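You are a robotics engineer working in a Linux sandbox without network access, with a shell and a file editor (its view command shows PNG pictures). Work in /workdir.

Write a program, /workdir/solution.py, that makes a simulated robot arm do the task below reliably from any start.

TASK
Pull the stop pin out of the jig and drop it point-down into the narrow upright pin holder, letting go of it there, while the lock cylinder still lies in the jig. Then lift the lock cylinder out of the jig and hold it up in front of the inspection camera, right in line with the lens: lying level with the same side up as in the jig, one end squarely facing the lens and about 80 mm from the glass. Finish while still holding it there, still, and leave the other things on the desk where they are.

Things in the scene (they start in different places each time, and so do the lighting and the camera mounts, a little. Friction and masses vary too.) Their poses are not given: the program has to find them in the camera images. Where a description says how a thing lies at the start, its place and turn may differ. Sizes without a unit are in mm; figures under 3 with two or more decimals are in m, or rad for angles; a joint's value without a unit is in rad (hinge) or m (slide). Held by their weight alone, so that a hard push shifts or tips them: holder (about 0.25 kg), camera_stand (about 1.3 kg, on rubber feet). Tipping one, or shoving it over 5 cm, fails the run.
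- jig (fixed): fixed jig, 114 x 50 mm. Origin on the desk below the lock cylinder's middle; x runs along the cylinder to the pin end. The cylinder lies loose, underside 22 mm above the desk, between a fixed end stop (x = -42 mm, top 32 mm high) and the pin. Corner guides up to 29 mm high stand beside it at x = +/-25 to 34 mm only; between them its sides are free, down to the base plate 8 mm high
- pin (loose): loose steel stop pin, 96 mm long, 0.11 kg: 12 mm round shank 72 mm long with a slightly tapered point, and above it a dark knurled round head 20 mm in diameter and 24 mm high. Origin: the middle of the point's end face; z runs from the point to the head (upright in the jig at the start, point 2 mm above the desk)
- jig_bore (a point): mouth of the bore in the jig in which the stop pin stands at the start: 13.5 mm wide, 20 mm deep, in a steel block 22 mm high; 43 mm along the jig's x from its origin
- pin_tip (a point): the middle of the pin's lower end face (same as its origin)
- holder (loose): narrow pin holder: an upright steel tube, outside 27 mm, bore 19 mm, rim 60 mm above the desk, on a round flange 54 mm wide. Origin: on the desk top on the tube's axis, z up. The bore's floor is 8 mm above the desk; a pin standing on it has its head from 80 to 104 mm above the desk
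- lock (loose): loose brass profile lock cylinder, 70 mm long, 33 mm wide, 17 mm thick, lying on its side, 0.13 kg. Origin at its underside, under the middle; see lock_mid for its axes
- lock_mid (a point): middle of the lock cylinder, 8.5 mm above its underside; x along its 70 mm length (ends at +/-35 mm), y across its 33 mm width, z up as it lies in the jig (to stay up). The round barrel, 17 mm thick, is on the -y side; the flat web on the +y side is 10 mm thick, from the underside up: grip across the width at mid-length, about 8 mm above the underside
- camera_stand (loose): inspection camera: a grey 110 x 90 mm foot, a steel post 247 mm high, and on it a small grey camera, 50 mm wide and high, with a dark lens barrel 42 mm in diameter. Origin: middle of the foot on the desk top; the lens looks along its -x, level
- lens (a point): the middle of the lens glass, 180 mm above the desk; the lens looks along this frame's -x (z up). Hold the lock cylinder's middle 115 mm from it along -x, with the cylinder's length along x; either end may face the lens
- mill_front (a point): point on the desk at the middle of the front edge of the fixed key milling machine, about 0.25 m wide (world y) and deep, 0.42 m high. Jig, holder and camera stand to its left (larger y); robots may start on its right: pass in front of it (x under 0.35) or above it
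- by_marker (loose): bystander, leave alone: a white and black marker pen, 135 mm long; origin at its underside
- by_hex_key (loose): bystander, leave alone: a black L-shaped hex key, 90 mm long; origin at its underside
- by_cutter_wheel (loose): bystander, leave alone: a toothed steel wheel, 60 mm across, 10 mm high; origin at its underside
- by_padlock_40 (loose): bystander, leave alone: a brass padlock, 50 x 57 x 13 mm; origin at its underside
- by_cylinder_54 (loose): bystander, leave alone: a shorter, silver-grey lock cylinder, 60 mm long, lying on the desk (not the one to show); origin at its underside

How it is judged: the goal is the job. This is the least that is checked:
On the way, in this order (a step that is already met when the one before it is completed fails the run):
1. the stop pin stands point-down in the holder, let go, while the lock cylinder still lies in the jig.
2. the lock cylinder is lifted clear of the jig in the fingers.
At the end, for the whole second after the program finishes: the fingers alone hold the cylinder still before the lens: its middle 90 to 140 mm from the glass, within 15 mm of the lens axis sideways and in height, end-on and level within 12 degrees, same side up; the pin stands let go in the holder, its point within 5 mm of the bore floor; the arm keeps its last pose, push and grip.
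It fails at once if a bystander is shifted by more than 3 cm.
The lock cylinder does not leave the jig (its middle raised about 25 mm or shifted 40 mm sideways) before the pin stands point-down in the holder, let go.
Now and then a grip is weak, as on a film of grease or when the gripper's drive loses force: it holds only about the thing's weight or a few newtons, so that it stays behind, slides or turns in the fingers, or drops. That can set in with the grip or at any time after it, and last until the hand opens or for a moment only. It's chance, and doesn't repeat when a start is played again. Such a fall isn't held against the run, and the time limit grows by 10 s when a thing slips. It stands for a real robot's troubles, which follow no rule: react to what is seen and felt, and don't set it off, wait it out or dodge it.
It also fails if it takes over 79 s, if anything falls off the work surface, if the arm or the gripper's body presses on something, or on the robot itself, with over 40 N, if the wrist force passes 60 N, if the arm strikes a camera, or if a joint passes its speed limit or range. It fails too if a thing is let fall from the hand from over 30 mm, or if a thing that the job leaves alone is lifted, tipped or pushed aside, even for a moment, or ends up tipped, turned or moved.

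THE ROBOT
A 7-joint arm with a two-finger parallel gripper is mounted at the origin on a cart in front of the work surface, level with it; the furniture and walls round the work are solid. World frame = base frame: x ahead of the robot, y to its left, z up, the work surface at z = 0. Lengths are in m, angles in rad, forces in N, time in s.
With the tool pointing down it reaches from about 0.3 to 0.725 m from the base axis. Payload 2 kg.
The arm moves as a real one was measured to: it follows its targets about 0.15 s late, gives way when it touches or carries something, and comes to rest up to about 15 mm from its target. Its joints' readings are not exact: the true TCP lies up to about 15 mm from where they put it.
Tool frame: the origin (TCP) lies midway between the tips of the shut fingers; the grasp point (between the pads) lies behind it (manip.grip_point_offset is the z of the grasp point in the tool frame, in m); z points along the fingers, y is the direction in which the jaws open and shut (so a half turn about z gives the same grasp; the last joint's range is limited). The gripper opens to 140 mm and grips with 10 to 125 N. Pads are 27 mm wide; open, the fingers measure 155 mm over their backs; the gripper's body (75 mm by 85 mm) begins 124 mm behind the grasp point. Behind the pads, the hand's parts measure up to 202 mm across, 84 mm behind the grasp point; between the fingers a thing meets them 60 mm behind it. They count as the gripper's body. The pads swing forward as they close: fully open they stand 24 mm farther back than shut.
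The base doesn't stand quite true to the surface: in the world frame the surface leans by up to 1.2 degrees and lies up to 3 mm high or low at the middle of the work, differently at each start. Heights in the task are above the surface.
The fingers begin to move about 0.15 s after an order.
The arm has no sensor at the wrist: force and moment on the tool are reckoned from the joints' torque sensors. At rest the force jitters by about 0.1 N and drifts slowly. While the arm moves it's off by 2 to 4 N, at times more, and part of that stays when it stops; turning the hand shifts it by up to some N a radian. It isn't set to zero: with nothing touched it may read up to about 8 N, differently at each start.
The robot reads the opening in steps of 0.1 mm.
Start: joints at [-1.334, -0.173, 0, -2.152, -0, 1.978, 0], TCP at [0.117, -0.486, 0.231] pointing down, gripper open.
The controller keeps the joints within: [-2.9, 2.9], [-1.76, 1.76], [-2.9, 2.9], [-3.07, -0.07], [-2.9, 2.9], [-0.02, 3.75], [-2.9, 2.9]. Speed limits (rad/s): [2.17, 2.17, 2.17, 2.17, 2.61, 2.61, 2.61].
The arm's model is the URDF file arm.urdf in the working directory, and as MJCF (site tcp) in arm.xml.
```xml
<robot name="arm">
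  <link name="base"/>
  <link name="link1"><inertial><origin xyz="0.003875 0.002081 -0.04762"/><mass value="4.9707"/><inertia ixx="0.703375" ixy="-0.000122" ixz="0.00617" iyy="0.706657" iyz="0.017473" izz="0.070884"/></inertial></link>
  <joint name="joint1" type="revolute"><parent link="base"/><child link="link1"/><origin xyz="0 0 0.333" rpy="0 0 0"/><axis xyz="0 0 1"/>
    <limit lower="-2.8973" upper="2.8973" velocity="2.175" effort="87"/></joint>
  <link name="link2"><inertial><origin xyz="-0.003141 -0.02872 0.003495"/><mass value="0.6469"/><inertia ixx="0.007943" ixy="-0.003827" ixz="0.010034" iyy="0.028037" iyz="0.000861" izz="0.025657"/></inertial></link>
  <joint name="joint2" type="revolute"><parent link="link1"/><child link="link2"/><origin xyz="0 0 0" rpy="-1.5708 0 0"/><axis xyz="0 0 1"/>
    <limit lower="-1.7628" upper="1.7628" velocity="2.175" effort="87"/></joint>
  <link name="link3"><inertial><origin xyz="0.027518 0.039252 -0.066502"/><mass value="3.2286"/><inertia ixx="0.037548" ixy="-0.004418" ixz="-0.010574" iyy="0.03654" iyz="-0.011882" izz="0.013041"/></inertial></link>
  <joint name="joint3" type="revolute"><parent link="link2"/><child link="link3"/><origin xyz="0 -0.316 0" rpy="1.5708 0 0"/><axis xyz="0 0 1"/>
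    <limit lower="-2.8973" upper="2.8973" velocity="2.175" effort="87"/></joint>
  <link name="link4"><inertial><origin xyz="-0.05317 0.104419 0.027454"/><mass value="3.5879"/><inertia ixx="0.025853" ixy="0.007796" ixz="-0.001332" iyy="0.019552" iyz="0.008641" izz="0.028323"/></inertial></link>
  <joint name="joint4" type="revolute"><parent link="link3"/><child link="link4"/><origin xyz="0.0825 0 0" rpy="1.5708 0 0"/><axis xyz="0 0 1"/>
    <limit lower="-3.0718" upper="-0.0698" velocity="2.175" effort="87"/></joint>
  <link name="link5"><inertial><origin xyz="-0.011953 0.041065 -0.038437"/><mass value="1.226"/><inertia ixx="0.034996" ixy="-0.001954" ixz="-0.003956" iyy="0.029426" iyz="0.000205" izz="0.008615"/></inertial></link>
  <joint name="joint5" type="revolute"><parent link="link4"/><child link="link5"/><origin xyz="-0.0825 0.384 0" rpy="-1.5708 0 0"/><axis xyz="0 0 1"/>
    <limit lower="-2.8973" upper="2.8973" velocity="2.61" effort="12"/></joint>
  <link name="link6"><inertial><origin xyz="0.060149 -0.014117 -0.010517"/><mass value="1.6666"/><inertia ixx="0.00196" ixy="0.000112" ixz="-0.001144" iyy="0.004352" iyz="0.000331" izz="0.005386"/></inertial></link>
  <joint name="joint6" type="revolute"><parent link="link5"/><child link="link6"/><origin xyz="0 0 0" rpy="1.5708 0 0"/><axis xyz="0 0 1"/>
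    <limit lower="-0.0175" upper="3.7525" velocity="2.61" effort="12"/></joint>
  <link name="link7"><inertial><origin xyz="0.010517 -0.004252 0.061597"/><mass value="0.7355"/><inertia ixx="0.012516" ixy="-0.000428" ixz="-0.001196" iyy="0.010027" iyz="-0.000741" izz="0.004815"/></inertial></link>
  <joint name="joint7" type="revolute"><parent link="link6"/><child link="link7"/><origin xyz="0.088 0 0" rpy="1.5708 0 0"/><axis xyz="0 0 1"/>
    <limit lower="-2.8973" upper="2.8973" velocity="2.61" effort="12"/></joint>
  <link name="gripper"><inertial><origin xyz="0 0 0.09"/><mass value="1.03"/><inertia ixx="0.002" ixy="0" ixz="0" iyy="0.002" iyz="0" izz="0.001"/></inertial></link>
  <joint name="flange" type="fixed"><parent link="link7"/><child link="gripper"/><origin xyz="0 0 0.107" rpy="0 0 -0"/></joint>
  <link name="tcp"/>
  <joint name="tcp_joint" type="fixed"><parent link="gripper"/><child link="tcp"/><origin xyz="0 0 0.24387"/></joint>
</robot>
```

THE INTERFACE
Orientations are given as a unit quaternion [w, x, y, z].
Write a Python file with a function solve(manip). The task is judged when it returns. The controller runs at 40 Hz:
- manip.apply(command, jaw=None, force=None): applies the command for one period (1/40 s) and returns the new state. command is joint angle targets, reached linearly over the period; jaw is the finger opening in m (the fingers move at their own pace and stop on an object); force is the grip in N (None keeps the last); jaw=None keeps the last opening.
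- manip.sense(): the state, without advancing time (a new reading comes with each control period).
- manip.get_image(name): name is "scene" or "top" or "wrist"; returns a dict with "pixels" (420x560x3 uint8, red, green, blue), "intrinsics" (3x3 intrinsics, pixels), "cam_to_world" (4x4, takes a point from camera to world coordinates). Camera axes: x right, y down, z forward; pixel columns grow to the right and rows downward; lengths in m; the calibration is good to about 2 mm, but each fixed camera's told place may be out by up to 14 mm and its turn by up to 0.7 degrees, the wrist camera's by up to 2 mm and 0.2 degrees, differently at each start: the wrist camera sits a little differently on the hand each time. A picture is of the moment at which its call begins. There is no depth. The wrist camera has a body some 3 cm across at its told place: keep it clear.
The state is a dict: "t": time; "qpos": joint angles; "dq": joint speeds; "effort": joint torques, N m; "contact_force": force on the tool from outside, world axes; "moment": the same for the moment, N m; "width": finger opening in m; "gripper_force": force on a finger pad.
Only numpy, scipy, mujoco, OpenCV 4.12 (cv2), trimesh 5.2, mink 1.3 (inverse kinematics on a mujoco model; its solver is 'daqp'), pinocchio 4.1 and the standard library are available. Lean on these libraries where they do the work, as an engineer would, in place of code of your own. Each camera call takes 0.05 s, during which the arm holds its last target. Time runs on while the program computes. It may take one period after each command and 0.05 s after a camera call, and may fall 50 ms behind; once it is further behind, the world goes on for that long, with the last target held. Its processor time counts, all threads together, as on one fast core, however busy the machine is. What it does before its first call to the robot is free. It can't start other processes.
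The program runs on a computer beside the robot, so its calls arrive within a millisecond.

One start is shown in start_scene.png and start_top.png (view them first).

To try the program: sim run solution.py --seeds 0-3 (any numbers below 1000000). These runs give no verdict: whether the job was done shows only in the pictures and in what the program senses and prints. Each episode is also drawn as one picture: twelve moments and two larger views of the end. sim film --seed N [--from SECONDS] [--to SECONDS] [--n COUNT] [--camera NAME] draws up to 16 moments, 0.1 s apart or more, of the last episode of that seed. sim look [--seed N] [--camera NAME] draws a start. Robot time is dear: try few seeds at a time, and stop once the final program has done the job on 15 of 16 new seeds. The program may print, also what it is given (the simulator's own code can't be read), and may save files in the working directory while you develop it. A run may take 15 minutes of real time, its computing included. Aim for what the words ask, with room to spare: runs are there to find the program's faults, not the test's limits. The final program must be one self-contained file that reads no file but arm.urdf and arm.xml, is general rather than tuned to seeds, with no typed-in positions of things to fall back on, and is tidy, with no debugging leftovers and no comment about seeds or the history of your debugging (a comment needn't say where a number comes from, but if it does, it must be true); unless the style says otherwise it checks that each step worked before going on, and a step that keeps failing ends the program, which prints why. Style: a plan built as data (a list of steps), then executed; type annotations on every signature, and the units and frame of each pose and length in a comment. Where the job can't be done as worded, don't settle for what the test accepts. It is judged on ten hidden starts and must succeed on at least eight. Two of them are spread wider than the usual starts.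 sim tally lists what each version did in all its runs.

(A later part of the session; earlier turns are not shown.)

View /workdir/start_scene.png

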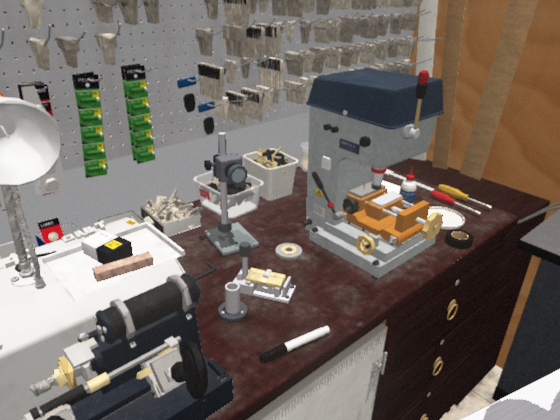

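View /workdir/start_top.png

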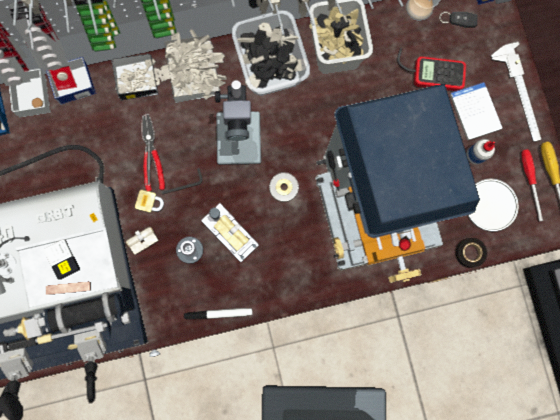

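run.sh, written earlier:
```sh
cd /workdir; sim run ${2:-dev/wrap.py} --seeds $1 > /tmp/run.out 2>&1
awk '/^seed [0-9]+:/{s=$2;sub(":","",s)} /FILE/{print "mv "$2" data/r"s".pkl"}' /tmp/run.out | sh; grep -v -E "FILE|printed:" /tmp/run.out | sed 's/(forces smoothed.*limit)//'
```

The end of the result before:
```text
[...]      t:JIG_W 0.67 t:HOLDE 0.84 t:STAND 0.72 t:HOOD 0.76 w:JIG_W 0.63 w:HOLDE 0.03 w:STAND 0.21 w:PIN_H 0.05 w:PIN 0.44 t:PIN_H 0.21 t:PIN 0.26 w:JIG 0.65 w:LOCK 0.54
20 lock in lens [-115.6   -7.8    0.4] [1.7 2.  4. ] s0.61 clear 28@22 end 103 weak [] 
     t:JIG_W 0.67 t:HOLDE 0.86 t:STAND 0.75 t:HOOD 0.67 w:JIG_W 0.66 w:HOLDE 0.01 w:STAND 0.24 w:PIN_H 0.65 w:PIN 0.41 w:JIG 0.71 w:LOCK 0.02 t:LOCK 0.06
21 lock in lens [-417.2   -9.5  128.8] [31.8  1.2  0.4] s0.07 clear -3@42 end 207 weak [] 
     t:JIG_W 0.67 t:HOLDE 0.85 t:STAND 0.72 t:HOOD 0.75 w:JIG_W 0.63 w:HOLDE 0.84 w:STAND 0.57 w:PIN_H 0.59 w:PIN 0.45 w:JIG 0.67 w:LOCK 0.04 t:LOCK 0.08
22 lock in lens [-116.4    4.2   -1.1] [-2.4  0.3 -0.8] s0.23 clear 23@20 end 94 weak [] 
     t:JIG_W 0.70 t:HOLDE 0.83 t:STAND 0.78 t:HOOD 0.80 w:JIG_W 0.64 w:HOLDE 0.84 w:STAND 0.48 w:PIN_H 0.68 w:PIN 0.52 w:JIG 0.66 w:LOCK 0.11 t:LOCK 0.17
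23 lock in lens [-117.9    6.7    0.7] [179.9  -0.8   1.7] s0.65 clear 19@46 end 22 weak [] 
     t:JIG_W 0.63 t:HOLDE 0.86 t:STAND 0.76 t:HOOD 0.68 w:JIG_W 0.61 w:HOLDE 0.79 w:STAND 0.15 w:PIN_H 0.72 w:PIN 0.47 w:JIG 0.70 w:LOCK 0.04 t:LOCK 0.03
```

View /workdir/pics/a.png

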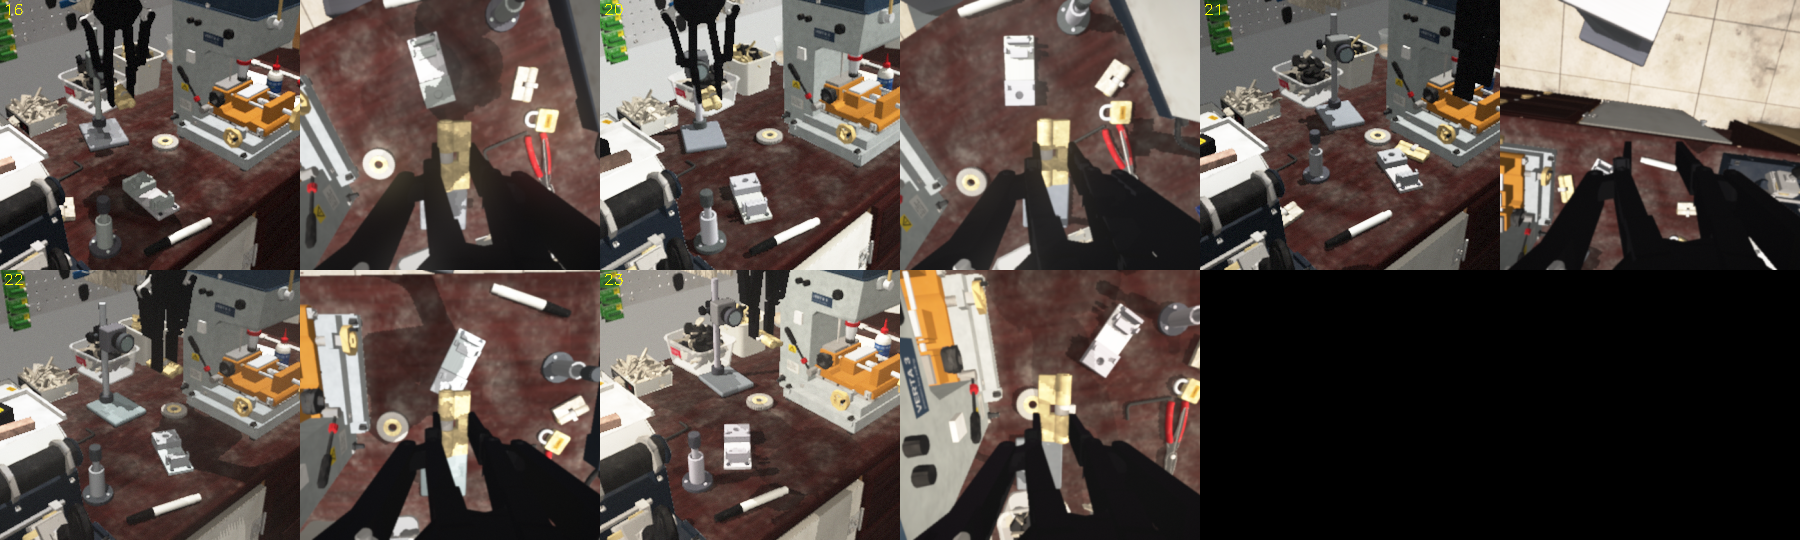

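```bash
cd /workdir; python dev/show.py 21 33 42 | head -n -1; cp pics/a.png pics/t1.png; python dev/show.py 22 29 53| head -n -1; python dev/trk.py 22 35 56; python -c "
import cv2,numpy as np
cv2.imwrite('pics/a.png',np.vstack([cv2.imread('pics/t1.png'),cv2.imread('pics/a.png')]))"
```

View /workdir/pics/a.png

View /workdir/pics/b.png

```text
fit 35.2 top LOCK 0.08 [512.1 160.5  34.1] [0.5 0.5] tool [170.  116.2 265.6] [ 0.5 -0.3] w55.9
best 35.2 top LOCK 0.73 [559.6 100.5  17. ] [ 0.6 -1.1] tool [189.5 189.7 284.7] [0.2 1.3] w55.9
best 35.2 top LOCK 0.70 [559.6 100.6  18.9] [-2.6  2.1] tool [189.5 189.6 282.9] [-1.5 -3. ] w55.9
best 35.2 top LOCK 0.70 [559.6 100.6  18.9] [-2.6  2.1] tool [189.4 189.6 282.9] [-1.5 -3. ] w55.9
best 35.2 top LOCK 0.73 [559.7 100.5  17. ] [ 0.6 -1.2] tool [189.5 189.7 284.8] [0.1 1.4] w55.9
best 35.2 top LOCK 0.74 [559.6 100.5  17.1] [ 0.7 -1.1] tool [189.4 189.7 284.7] [0.3 1.2] w55.9
fit 41.1 wrist LOCK 0.76 [559.3 100.4  17.2] [ 0.7 -1.1] tool [-10.5  -6.1  37.6] [-11.8   9.3] w46.0
fit 29.4 wrist LOCK 0.11 [509.6 223.   30.9] [-0.3  0.4] tool [ -0.4   0.  105.6] [ 0.2 -0.3] w55.9
fit 32.6 top LOCK 0.17 [509.8 224.3  30.6] [-0.3  0.4] tool [192.8  56.4 269. ] [-0.2 -0.5] w55.9
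best 32.6 top LOCK 0.80 [521.7 223.1  34.9] [-0.3  0.1] tool [202.5  61.9 266.9] [-0.1 -0.2] w55.9
best 32.6 top LOCK 0.74 [521.8 223.1  36.3] [-2.6  2.2] tool [202.7  62.  265.5] [-1.4 -3.1] w55.9
best 32.6 top LOCK 0.80 [521.7 223.1  34.9] [-0.3  0.2] tool [202.5  61.9 266.9] [-0.1 -0.2] w55.9
best 32.6 top LOCK 0.74 [521.8 223.1  36.3] [-2.5  2.5] tool [202.7  62.  265.5] [-1.3 -3.3] w55.9
best 32.6 top LOCK 0.80 [521.7 223.1  34.9] [-0.3  0.1] tool [202.5  62.  266.9] [-0.1 -0.2] w55.9
fit 38.1 wrist LOCK 0.77 [521.2 222.7  34.7] [-0.2  0. ] tool [-18.8   0.8  24.7] [0.3 0.2] w46.0
fit 40.4 wrist LOCK 0.11 [511.1 221.7  30.9] [-0.3  0.4] tool [-28.7   5.9 103.9] [ 0.1 -0.1] w46.0
fit 43.6 top LOCK 0.19 [510.  224.6  30.6] [-0.3  0.4] tool [193.1  56.1 268.9] [-0.2 -0.5] w46.0
best 43.6 top LOCK 0.80 [521.7 223.1  34.9] [-0.3  0.1] tool [202.5  61.9 266.9] [-0.2 -0.2] w46.0
best 43.6 top LOCK 0.73 [521.9 223.1  36.3] [-2.7  2.2] tool [202.7  61.9 265.5] [-1.5 -3.1] w46.0
best 43.6 top LOCK 0.80 [521.7 223.1  34.9] [-0.3  0.1] tool [202.5  61.8 266.9] [-0.1 -0.2] w46.0
best 43.6 top LOCK 0.73 [521.9 223.1  36.3] [-2.6  2.4] tool [202.7  61.9 265.5] [-1.3 -3.2] w46.0
best 43.6 top LOCK 0.73 [521.8 223.1  36.3] [-2.8  2. ] tool [202.7  61.9 265.5] [-1.7 -3. ] w46.0
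fit 49.2 wrist LOCK 0.81 [521.3 222.6  34.6] [-0.1 -0. ] tool [-0.5  0.6 24.7] [0.4 0.3] w46.0
fit 52.6 wrist LOCK 0.84 [522.1 224.3  35.1] [ 1.2 -0.7] tool [ -0.6   0.7 -10.2] [1.9 0.2] w32.0
fit 52.7 scene LOCK 0.76 [521.8 224.6  34.5] [ 1.2 -0.7] tool [-1.1  0.6 -9.6] [1.9 0.2] w32.0
best 52.6 wrist LOCK 0.82 [522.4 224.2  34.1] [ 1.8 -1.6] tool [-0.3  0.7 -9.2] [2.8 0.8] w32.0
```

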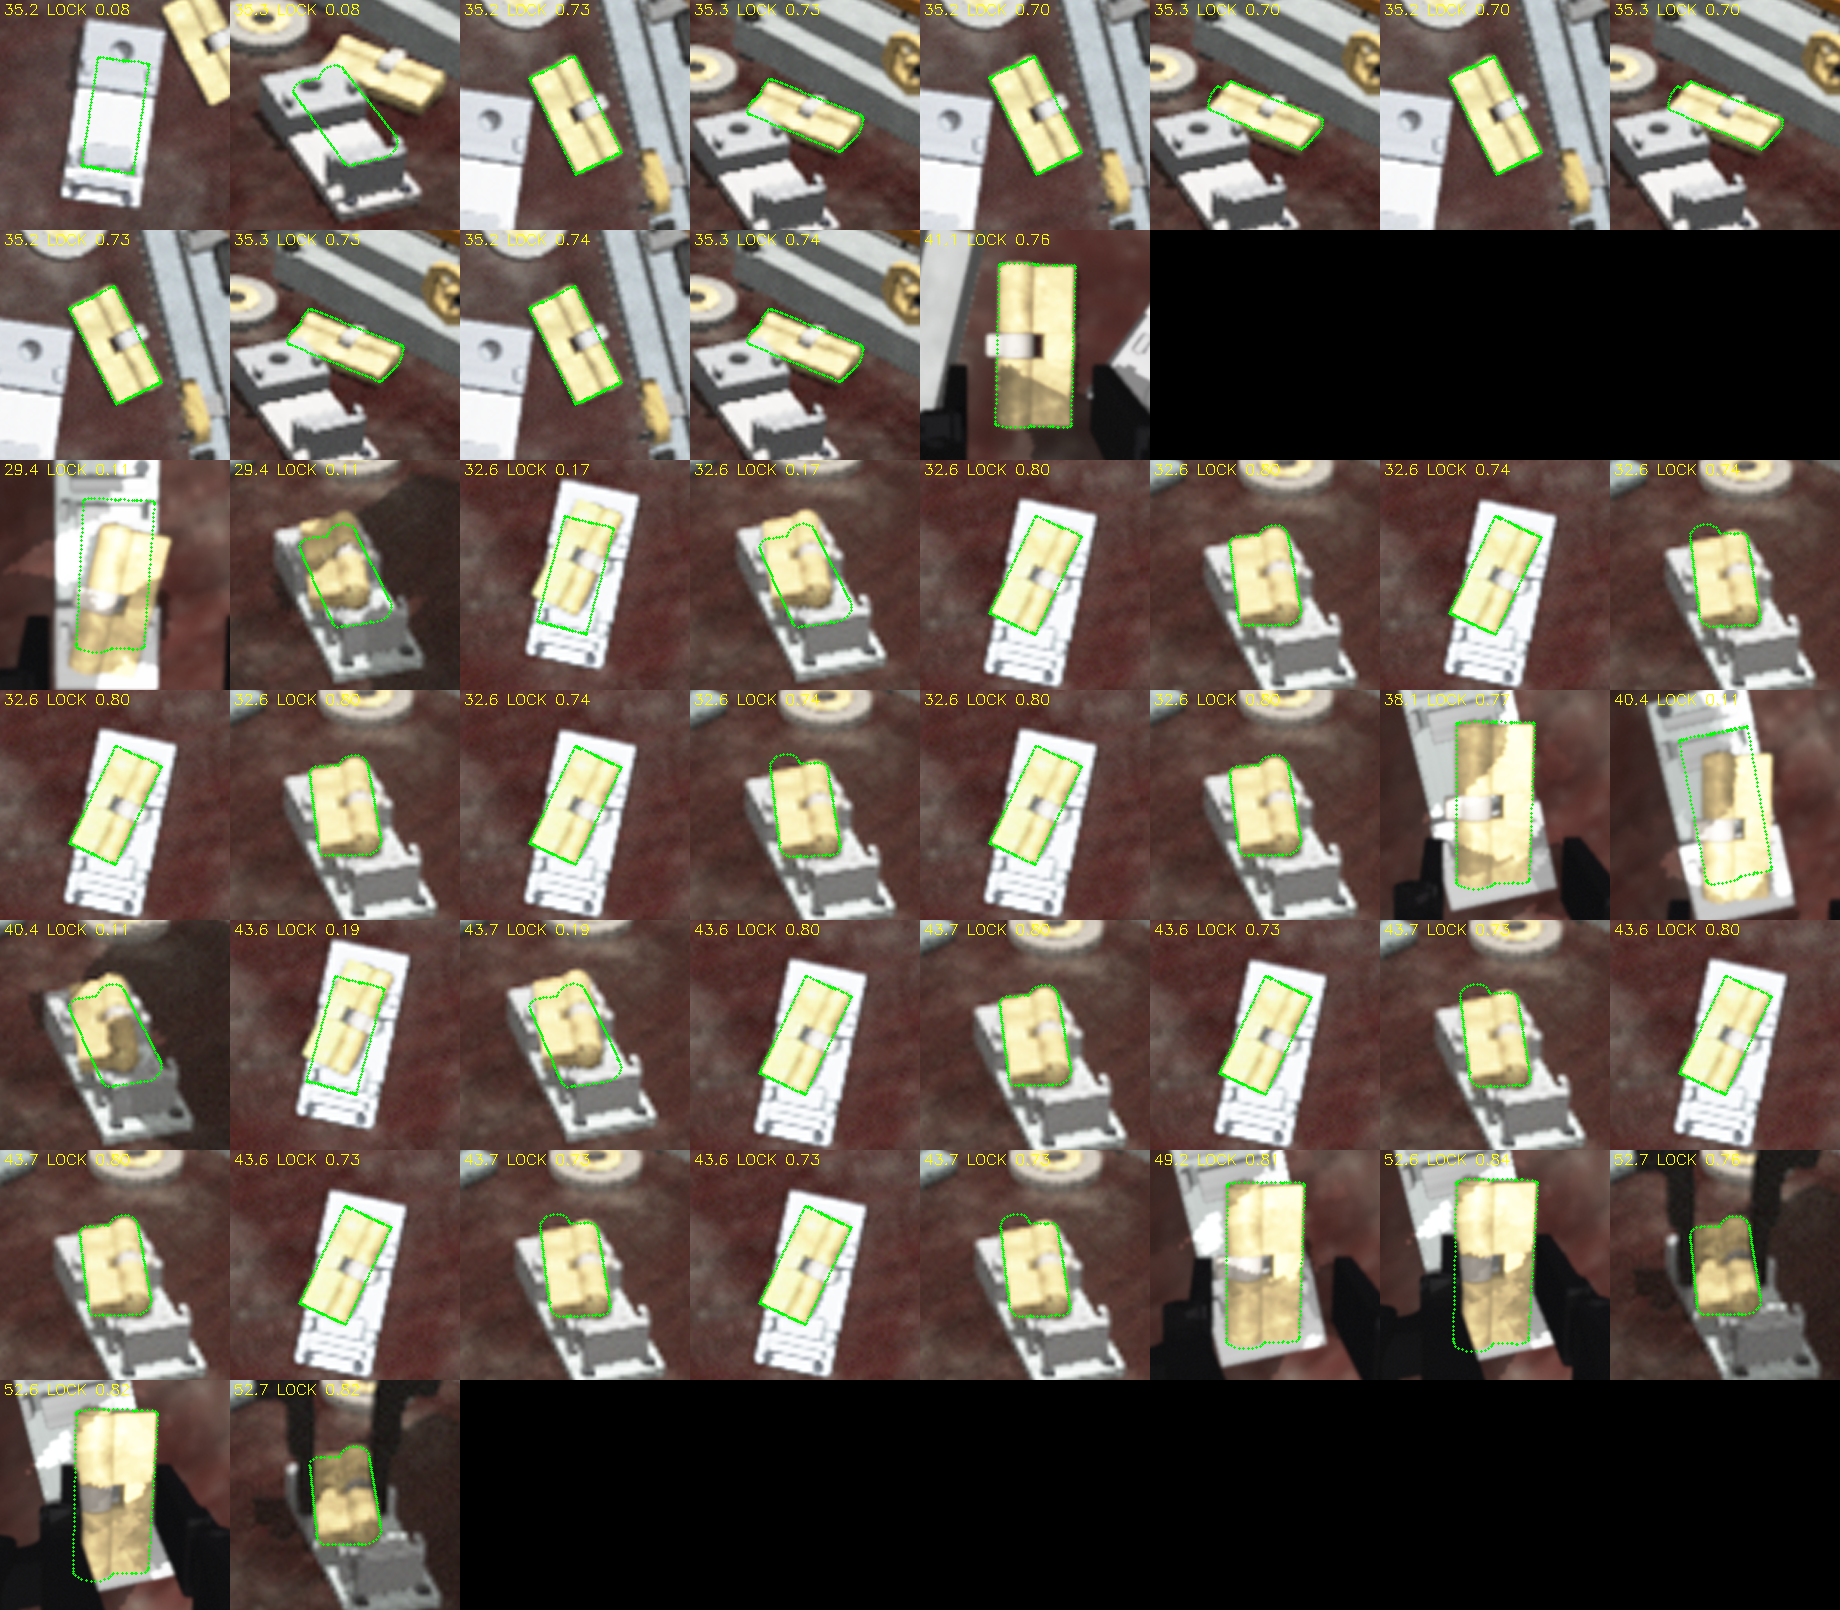

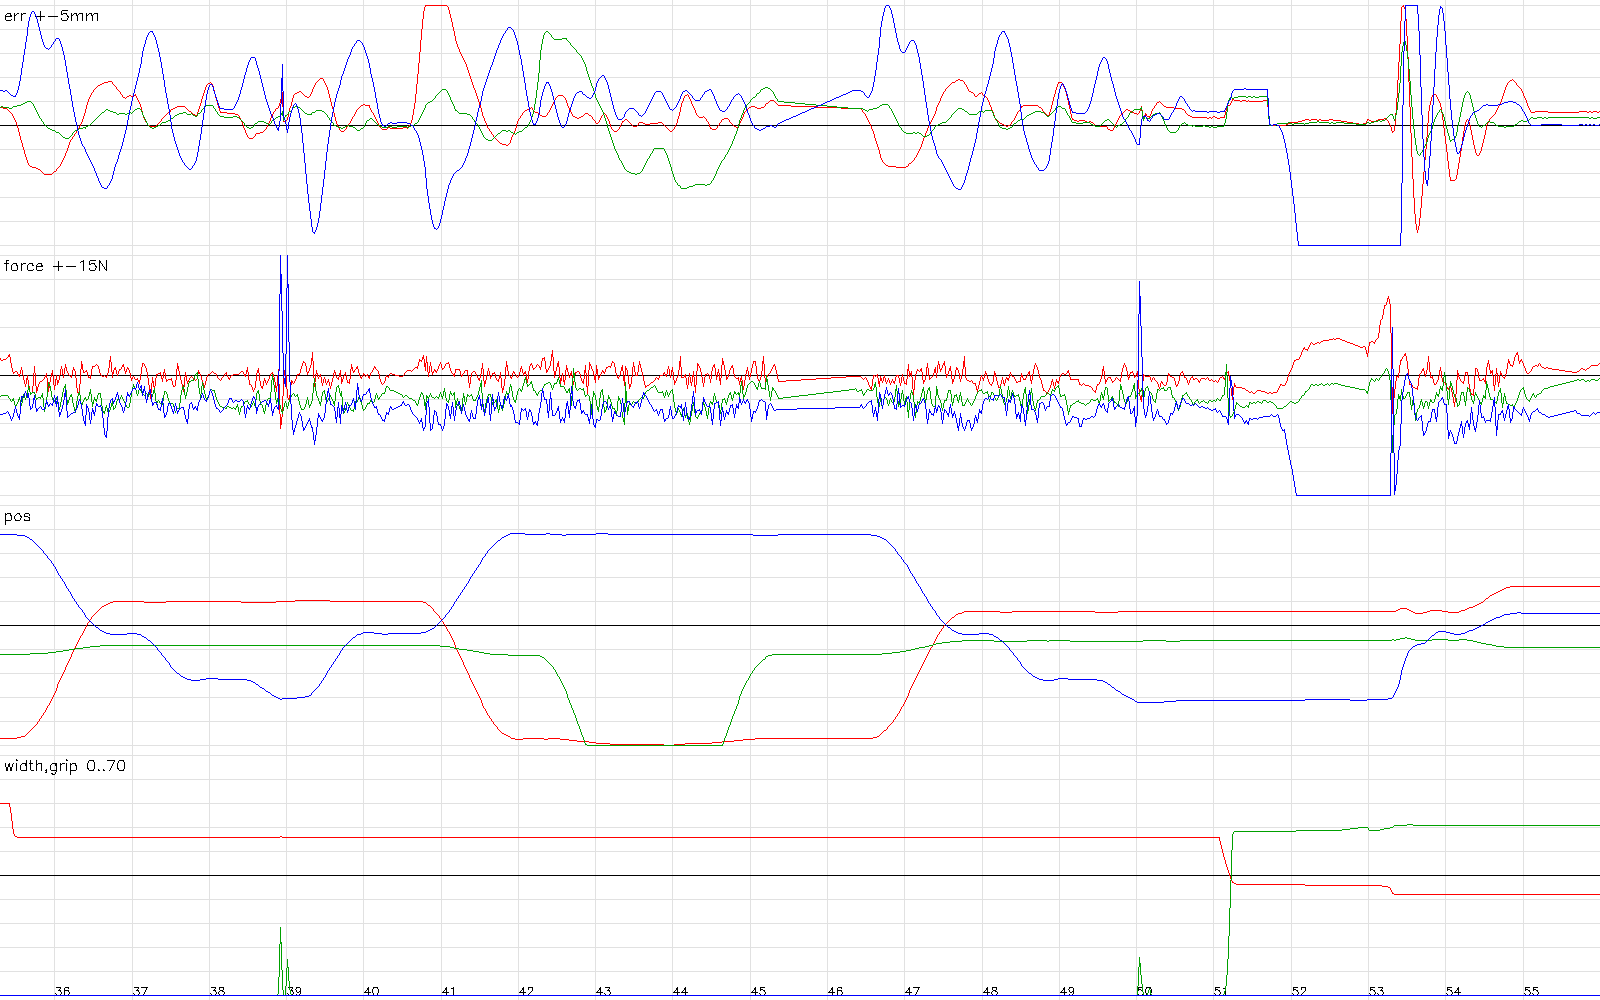

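```bash
cd /workdir; cat > dev/t11.py <<'E'
import sys,pickle;sys.path[:0]=['.','dev']
from solution import *
np.set_printoptions(precision=2,suppress=True)
D=[]
for sd in (1,2,3,13,14,15,16,17,9):
    L=pickle.load(open('data/r%s.pkl'%sd,'rb'));E=Estimate(Kinematics());E.state=L['state']
    D.append(([View(im,E.camera(im['name'],im['cam_to_world'],im['s']['qpos']),hand_blockers(L['tool'],.033)) for im in L['ims'][-3::2]],L['tool']@L['held']))
for w in(-3.5,-2,-1,0):
    sh=Shape([Rod((-35,-8,0),(35,-8,0),8.5),Rod((-35,11.5,w),(35,11.5,w),5),Box((-35,-8,w-5),(35,11.5,w+5)),Box((-35,-8,w-5),(35,11.5,w-4.9))],.002,True);o=[]
    for vs,P in D: m=fit(vs,sh,P,loose(.003,.003,.3,.3));R=np.linalg.inv(P)@m.pose;o.append(np.r_[R[:3,3]*1000,Rotation.from_matrix(R[:3,:3]).as_euler('ZYX',degrees=True),m.score*100])
    print(w,np.mean(o,0),np.std(o,0))
E
python dev/t11.py
python - <<'E'
import sys;sys.path.insert(0,'dev');from ed import *
e=Ed()
e.rep('''for x in (0, 0.018, -0.018)]
''','''for x in (0, 0.018, -0.018)]
LOCK_BY_ENDS = CYLINDER._replace(handle=(0, 0.002, 0), width=0.070, opening=0.084, length_axis=1)
''')
e.rep("    length_axis: int  # of its own frame","    length_axis: int  # the axis of its own frame that lies along the pads' width")
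e.rep('''        floor = 0.013 if abs(handle[0]) < 0.06 and abs(handle[1]) < 0.03 else 0.002  # m, jig frame
''','''        floor = 0.002  # m, jig frame: how low the fingers may go
        if over_jig(handle):
            floor = 0.013 if abs(handle[0]) < 0.007 else 0.031  # between the corner guides, or over them
''')
e.rep("-0.004, item.depth)","-0.008, item.depth)")
e.rep("def squared_up(",'''def over_jig(point: Array) -> bool:
    """Whether a point (m, jig frame) lies over the jig's base plate."""
    return bool(abs(point[0]) < 0.06 and abs(point[1]) < 0.027)


def squared_up(''')
e.rep("self.arm.lower(grasp, 0.08, 7)","self.arm.lower(grasp, 0.08 if in_jig else 0.05, 7)")
e.rep('''        if self.grip_failing(item, self.see_held(item)):
            self.put_down(item)
''','''        if self.arm.tool[2, 3] - start[2, 3] < 0.005:
            self.arm.move(start)
            raise Lost(f"the {item.name} is caught on something")
        if self.grip_failing(item, self.see_held(item)):
            self.put_down(item)
''')
e.between("    def lay_pin_clear","    def grip_pin",'''    def lay_pin_clear(self) -> None:
        """Move a pin that fell awkwardly to a bare part of the desk, with its head towards the robot."""
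        hold = max(FALLEN_PIN_HOLDS, key=self.finger_room)
        self.take(hold, *self.lying_pin_grasps(hold, (0.0, -0.25, 0.25, -0.5)), 0.04)
        self.lay_clear(hold, [pose(yaw=yaw) @ hold.lying for yaw in (3.0, 4.3)])

''')
e.rep("    def back_off(",'''    def lay_clear(self, item: Item, attitudes: Sequence[Pose]) -> None:
        """Put the gripped item on the barest spot of the desk, in one of the `attitudes` (that spot's frame)."""
        self.lift(item, 0.12)
        desk = self.estimate.desk()
        places = [desk @ spot @ at for spot in grid((0.44, 0.64), (0.12, 0.42), 0.02, 0) for at in attitudes]
        room = self.bare_desk(np.vstack([carry(at, item.shape.points[::12]) for at in places]))
        barest = np.argsort(-room.reshape(len(places), -1).min(axis=1))[:20]
        tools = [places[i] @ np.linalg.inv(self.held) for i in barest]  # world frame
        _, down = self.choose(Option([(moved(tool, 0.1 * UP), item.width), (tool, item.opening)], 0.001 * rank)
                              for rank, tool in enumerate(tools))
        self.set_rest_pose(down @ self.held)
        self.put_down(item)
        self.blocked.clear()
        self.back_off(item)

    def back_off(''')
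e.between("    def find_lock","    def on_show",'''    def find_lock(self) -> None:
        """Its two faces look alike; but one that fell and has its barrel on the other side has rolled over."""
        self.back_off(CYLINDER)
        self.locate(CYLINDER, self.lock_in_jig)
        self.lock_upside_down ^= bool(self.rest_pose()[:3, 0] @ self.lock_axis < -0.2)
        self.lock_axis = self.rest_pose()[:3, 0]

    def turn_lock_over(self) -> None:
        """Take it by its ends, tip it over its web until it is past upright, and let it settle on its other face."""
        web = self.resting[:3, 1]  # jig frame
        grasps = [self.grasp(LOCK_BY_ENDS, heading(-side * web), side * TURN_OVER_LEAN) for side in (1, -1)]
        options = [Option([(moved(grasp, rise * UP), LOCK_BY_ENDS.opening) for rise in (0.13, 0)], 0.02 * rank)
                   for rank, grasp in enumerate(grasps)]
        self.take(LOCK_BY_ENDS, *self.choose(options), 0.04)
        self.lay_clear(LOCK_BY_ENDS, [pose((0, 0, 0.019), yaw, 0, -2 * TURN_OVER_LEAN) for yaw in (1.3, 2.0)])
        self.lock_axis = self.rest_pose()[:3, 0]
        self.find_lock()
        if self.lock_upside_down:
            raise StepFailed("the lock cylinder still lies upside down")

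''')
e.rep('''        self.pin_placed = False
''','''        self.pin_placed = False
        self.lock_axis = np.zeros(3)  # world frame: the lock cylinder's x when last known
        self.lock_upside_down = False
''')
e.rep('''        wanted = target @ self.held  # world frame
''','''        wanted = target @ self.held  # world frame
        self.lock_axis = unit(self.rest_pose()[:3, 0] + wanted[:3, 0])
''')
e.rep('''fell")
        return found.pose
''','''fell")
        if item is CYLINDER:  # at mid-length the web is brass, while the barrel has a grey cam
            barrel, web = top.yellowness(carry(found.pose, [(0, -0.01, 0.005), (0, 0.01, 0.005)]))
            return found.pose @ pose(yaw=np.pi * (barrel > web))
        return found.pose
''')
e.between("    def is_yellow","    def is_dark_grey",'''    def yellowness(self, points: Array) -> Array:
        """Green less blue (0 to 255) at each of these points (m, world frame)."""
        return self.sample(self.colours, self.project(points)[:, None])[:, 0, 2]

''')
e.rep("[m.pose for m in rounds if m.score > GLIMPSED and not view.is_yellow(HOLDER, m.pose)]","[m.pose for m in rounds if m.score > GLIMPSED  # the cutter wheel has a brass hub\n                        and np.percentile(view.yellowness(carry(m.pose, HOLDER.points)), 80) < 25]")
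e.rep('''        hold = CYLINDER if np.allclose(self.resting, LOCK_IN_JIG) else max(FALLEN_LOCK_HOLDS, key=self.finger_room)
''','''        if over_jig(self.resting[:3, 3]):  # keep the fingers between the corner guides
            hold = CYLINDER._replace(handle=(float(np.clip(-self.resting[0, 3] * self.resting[0, 0], -0.02, 0.02)), 0, -0.001))
        else:
            hold = max(FALLEN_LOCK_HOLDS, key=self.finger_room)
''')
e.rep('''    Step("grip lock"''','''    Step("turn lock over", Job.turn_lock_over, "find lock", "find lock", lock_is_right_side_up),
    Step("grip lock"''')
e.rep('''PLAN = [''','''def lock_is_right_side_up(job: Job) -> bool:
    return not job.lock_upside_down


PLAN = [''')
e.save()
E
```

```text
-3.5 [-0.61  0.01  0.95  0.22  0.72  4.49 67.05] [0.25 0.53 0.51 0.34 1.02 1.63 8.78]
-2 [-0.71  0.17  0.31  0.35  0.86  0.83 67.43] [0.27 0.54 0.49 0.35 1.05 1.62 8.7 ]
-1 [-0.74  0.25 -0.15  0.43  0.98 -1.96 67.23] [0.25 0.55 0.5  0.34 1.02 1.75 8.42]
0 [-0.73  0.26 -0.7   0.47  1.15 -4.85 67.62] [0.26 0.55 0.51 0.35 1.04 1.65 8.6 ]
```

```bash
cd /workdir; python - <<'E'
import sys;sys.path.insert(0,'dev');from ed import *
e=Ed()
e.between("LOCK_PARTS =","JIG_PARTS",'''LOCK_PARTS = [Rod((-35, -8, 0), (35, -8, 0), 8.5), Rod((-35, 11.5, -2), (35, 11.5, -2), 5),
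              Box((-35, -8, -7), (35, 11.5, 3)), Box((-35, -8, -7), (35, 11.5, -6.9))]
''')
e.rep("STANDING_UP_LEANS = (0.75, 0.6, 0.45)\n","STANDING_UP_LEANS = (0.75, 0.6, 0.45)\nTURN_OVER_LEAN = 0.95  # rad: the same for rolling the lock cylinder over\n")
e.rep('''        self.lift(item, 0.12)
        desk = self.estimate.desk()
''','''        desk, lifted = self.estimate.desk(), moved(self.arm.tool, 0.12 * UP)  # world frame
''')
e.between("        _, down = self.choose(Option([(moved(tool, 0.1","        self.set_rest_pose(down",'''        *_, down = self.choose(
            Option([(lifted, item.width), (moved(tool, 0.1 * UP), item.width), (tool, item.opening)], 0.001 * rank)
            for rank, tool in enumerate(tools))
        self.lift(item, 0.12)
''')
e.between("        if item is CYLINDER:  # at mid","    def bare_desk",'''        return self.settled_lock(found.pose, top) if item is CYLINDER else found.pose

    def settled_lock(self, at: Pose, top: View) -> Pose:
        """A fallen lock cylinder's world pose, put right where its silhouette leaves doubt."""
        barrel, web = top.yellowness(carry(at, [(0, -0.01, 0.005), (0, 0.01, 0.005)]))  # m, its own frame
        if barrel > web:  # at mid-length the web is brass, while the barrel has a grey cam
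            at = at @ pose(yaw=np.pi)
        flat = self.estimate.desk() @ pose((*at[:2, 3], 0), heading(at[:3, 0])) @ CYLINDER.lying
        return flat if at[2, 3] - flat[2, 3] < 0.006 and np.linalg.norm(turn_between(at, flat)) < 0.08 else at

''')
e.save()
E
echo "[('show lock',1.5)]" > dev/cases; rmdir data/lk*;  sh dev/run.sh 23 dev/drop.py; echo "[('lift lock',1.7)]" > dev/cases; rmdir data/lk*;  sh dev/run.sh 22 dev/drop.py; python dev/summ.py 22 23; sim film --seed 23 --from 30 --to 62 --n 16
```

```text
seed 23: ran (50.23 s, 3.38 s of it while the program computed)
  peaks : {'wrist_N': 6.01, 'joint_speed': 0.58}
    CASE ('show lock', 1.5)
    0.1 s  survey | 1.1 s  pass mill | 4.6 s  look over desk | 6.6 s  look at stand | 8.4 s  find pin | 8.4 s  grip pin | 13.0 s  lift pin | 15.2 s  carry pin | 17.0 s  insert pin | 19.6 s  release pin | 21.6 s  find lock | 21.6 s  grip lock | 26.3 s  lift lock | 28.6 s  show lock | 'show lock' failed: the lock cylinder slipped out of the fingers. | 31.1 s  find lock | 38.0 s  grip lock | 43.7 s  lift lock | 46.0 s  show lock | Done: the pin is in its holder and the lock cylinder is before the lens.
seed 23 drawn, picture: /workdir/pics/film_67_23.png
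1 run
seed 22: ran (46.54 s, 2.99 s of it while the program computed)
  peaks : {'wrist_N': 5.89, 'joint_speed': 0.55}
    CASE ('lift lock', 1.7)
    0.1 s  survey | 1.1 s  pass mill | 4.6 s  look over desk | 6.5 s  look at stand | 8.2 s  find pin | 8.2 s  grip pin | 12.1 s  lift pin | 14.2 s  carry pin | 16.1 s  insert pin | 18.8 s  release pin | 20.8 s  find lock | 20.8 s  grip lock | 25.7 s  lift lock | 28.0 s  show lock | 'show lock' failed: the lock cylinder slipped out of the fingers. | 28.1 s  find lock | 34.8 s  grip lock | 40.5 s  lift lock | 42.7 s  show lock | Done: the pin is in its holder and the lock cylinder is before the lens.
seed 22 drawn, picture: /workdir/pics/film_68_22.png
1 run
22 lock in lens [-113.5    1.1   -2.3] [-0.   2.   1.9] s0.77 clear 24@20 end 92 weak [] 
     t:JIG_W 0.70 t:HOLDE 0.83 t:STAND 0.78 t:HOOD 0.80 w:JIG_W 0.65 w:HOLDE 0.84 w:STAND 0.47 w:PIN_H 0.68 w:PIN 0.53 w:JIG 0.69 w:LOCK 0.34 t:LOCK 0.30
23 lock in lens [-115.8    6.8    2.8] [177.5   0.4   0.6] s0.31 clear 23@40 end 28 weak [] 
     t:JIG_W 0.67 t:HOLDE 0.86 t:STAND 0.76 t:HOOD 0.68 w:JIG_W 0.62 w:HOLDE 0.79 w:STAND 0.15 w:PIN_H 0.70 w:PIN 0.47 w:JIG 0.70 w:LOCK 0.03 t:LOCK -0.00
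picture: /workdir/pics/part_0_23.png
```

```bash
cd /workdir; python dev/show.py 23 32 45 | head -n -1; sim film --seed 23 --from 30.2 --to 31.3 --n 12 --camera wrist
```

View /workdir/pics/a.png

```text
fit 32.0 scene LOCK 0.03 [532.9 272.3  32.1] [-1.1  0.8] tool [-71.6 -74.5 124.7] [ 1.  -0.2] w55.9
fit 35.3 top LOCK -0.00 [531.9 273.5  32.1] [-1.1  0.8] tool [232.5  19.8 267.4] [-0.8 -1.2] w55.9
best 35.3 top LOCK 0.77 [583.8 153.   15.6] [-1.2  1.2] tool [232.3 150.8 286.2] [-0.5 -1.6] w55.9
best 35.3 top LOCK 0.76 [583.9 152.9  13.9] [ 2.6 -0. ] tool [232.4 150.9 287.9] [2.5 1.1] w55.9
best 35.3 top LOCK 0.77 [583.8 153.   15.6] [-1.2  1.3] tool [232.3 150.8 286.2] [-0.5 -1.6] w55.9
best 35.3 top LOCK 0.75 [583.9 152.9  13.9] [2.6 0.1] tool [232.4 150.9 287.9] [2.5 1. ] w55.9
best 35.3 top LOCK 0.75 [583.9 152.9  13.9] [2.6 0.2] tool [232.4 150.9 287.9] [2.5 0.9] w55.9
fit 41.0 wrist LOCK 0.78 [583.7 152.3  12.9] [-1.2  0.6] tool [24.4 -0.8 32.3] [-11.5   0.1] w46.0
fit 44.6 wrist LOCK 0.75 [582.4 152.6  23.8] [-1.3  0.3] tool [16.8 -0.7 -7.7] [-11.9  -0.1] w28.7
fit 44.7 scene LOCK 0.72 [582.8 152.6  24.5] [-1.3  0.3] tool [16.7 -0.4 -8.4] [-11.9  -0.1] w28.7
best 44.6 wrist LOCK 0.76 [582.5 152.8  24.9] [-0.5  3.3] tool [16.8 -0.7 -8.8] [-8.9 -0.1] w28.7
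picture: /workdir/pics/part_1_23.png
```

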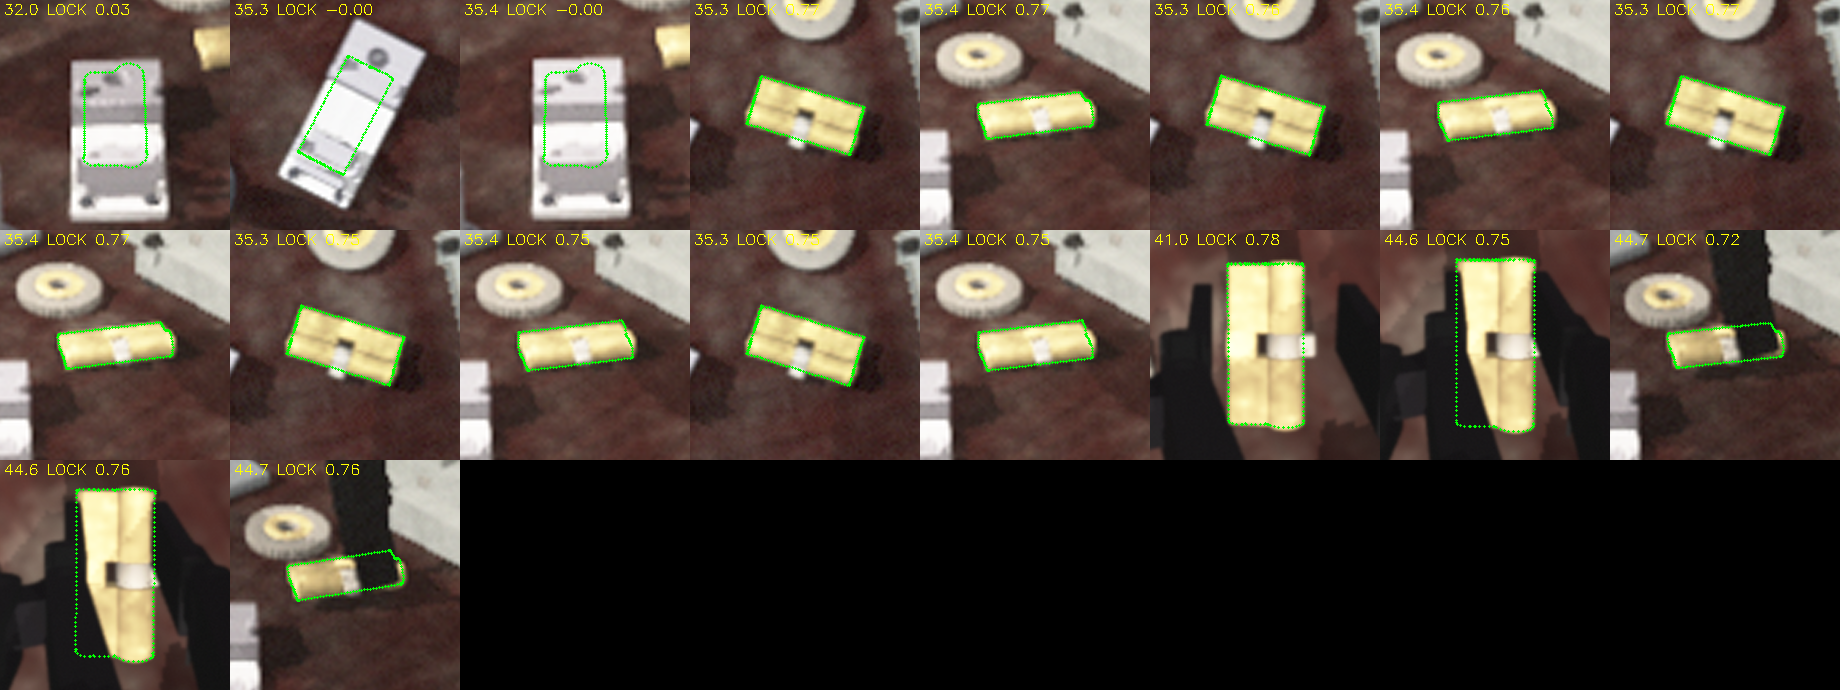

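View /workdir/pics/part_1_23.png

```bash
cd /workdir; cat > dev/t12.py <<'E'
import sys,pickle;sys.path[:0]=['.','dev']
from solution import *;from viz import *
X,Y=np.meshgrid(np.arange(-33,33.1,.5),np.arange(-15,15.1,.5));Z=np.maximum(3,np.sqrt(np.maximum(0,8.5**2-(Y+8)**2)));P=np.stack([X,Y,Z],-1)/1000
def feat(p):
    g=np.log(p[...,2]+5);h=cv2.GaussianBlur(g,(0,0),1)-cv2.GaussianBlur(g,(0,0),4)
    k=np.ones((5,5));ok=cv2.erode(np.uint8((cv2.dilate(g,k)-cv2.erode(g,k)<.3)&(abs(X)>6)),np.ones((9,9)))
    h=h-(h*ok).sum(1,keepdims=True)/(ok.sum(1,keepdims=True)+1);return np.clip(h,-.04,.04)*ok,ok
def ncc(a,b): m=a[1]*b[1];return (a[0]*b[0]).sum()/np.sqrt((a[0]**2*m).sum()*(b[0]**2*m).sum()+1e-9)
I=[]
for sd in (8,11,20,22,23):
    L=pickle.load(open('data/r%s.pkl'%sd,'rb'));seen=set();F=[]
    for f in L['fits']:
        im=L['ims'][f[0]]
        if f[1]=='LOCK' and im['name']=='wrist' and f[4]>.5 and f[0] not in seen and len(F)<6:
            seen.add(f[0]);V=View(im,f[2]);p=V.sample(np.float32(im['pixels']),V.project(carry(f[3],P)));F.append(feat(p));I.append(label(cv2.resize(np.vstack([np.uint8(p[...,::-1]),np.uint8(128+F[-1][0]*3000)[...,None].repeat(3,2)]),None,fx=2,fy=2),'%d %.0f'%(sd,im['s']['t'])))
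    I+=[I[0]*0]*(-len(I)%6);print(sd,['%.2f/%.2f'%(ncc(F[0],b),ncc(F[0],(b[0][:,::-1],b[1][:,::-1]))) for b in F[1:]])
sheet(I,6)
E
python dev/t12.py
```

View /workdir/pics/a.png

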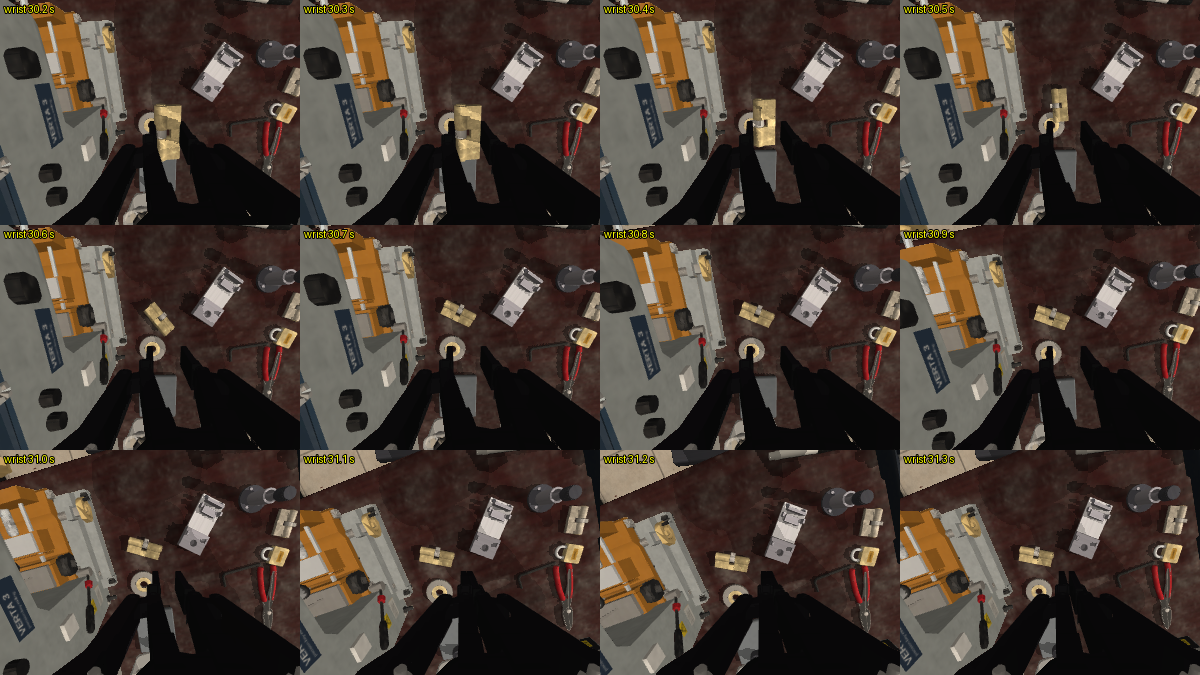

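```text
8 ['0.70/-0.01', '-0.01/0.35', '-0.02/0.29', '-0.03/0.10', '-0.03/0.07']
11 ['0.80/-0.17', '0.55/-0.21', '0.42/-0.24', '0.35/-0.11', '0.34/-0.08']
20 ['0.85/-0.12', '0.74/-0.03', '0.70/0.02', '0.58/-0.04', '0.71/-0.03']
22 ['0.81/-0.17', '0.63/0.04', '0.32/-0.03', '0.32/0.13', '0.30/0.12']
23 ['0.86/0.01', '0.52/0.19', '-0.05/0.33', '-0.11/0.17', '-0.05/0.24']
```

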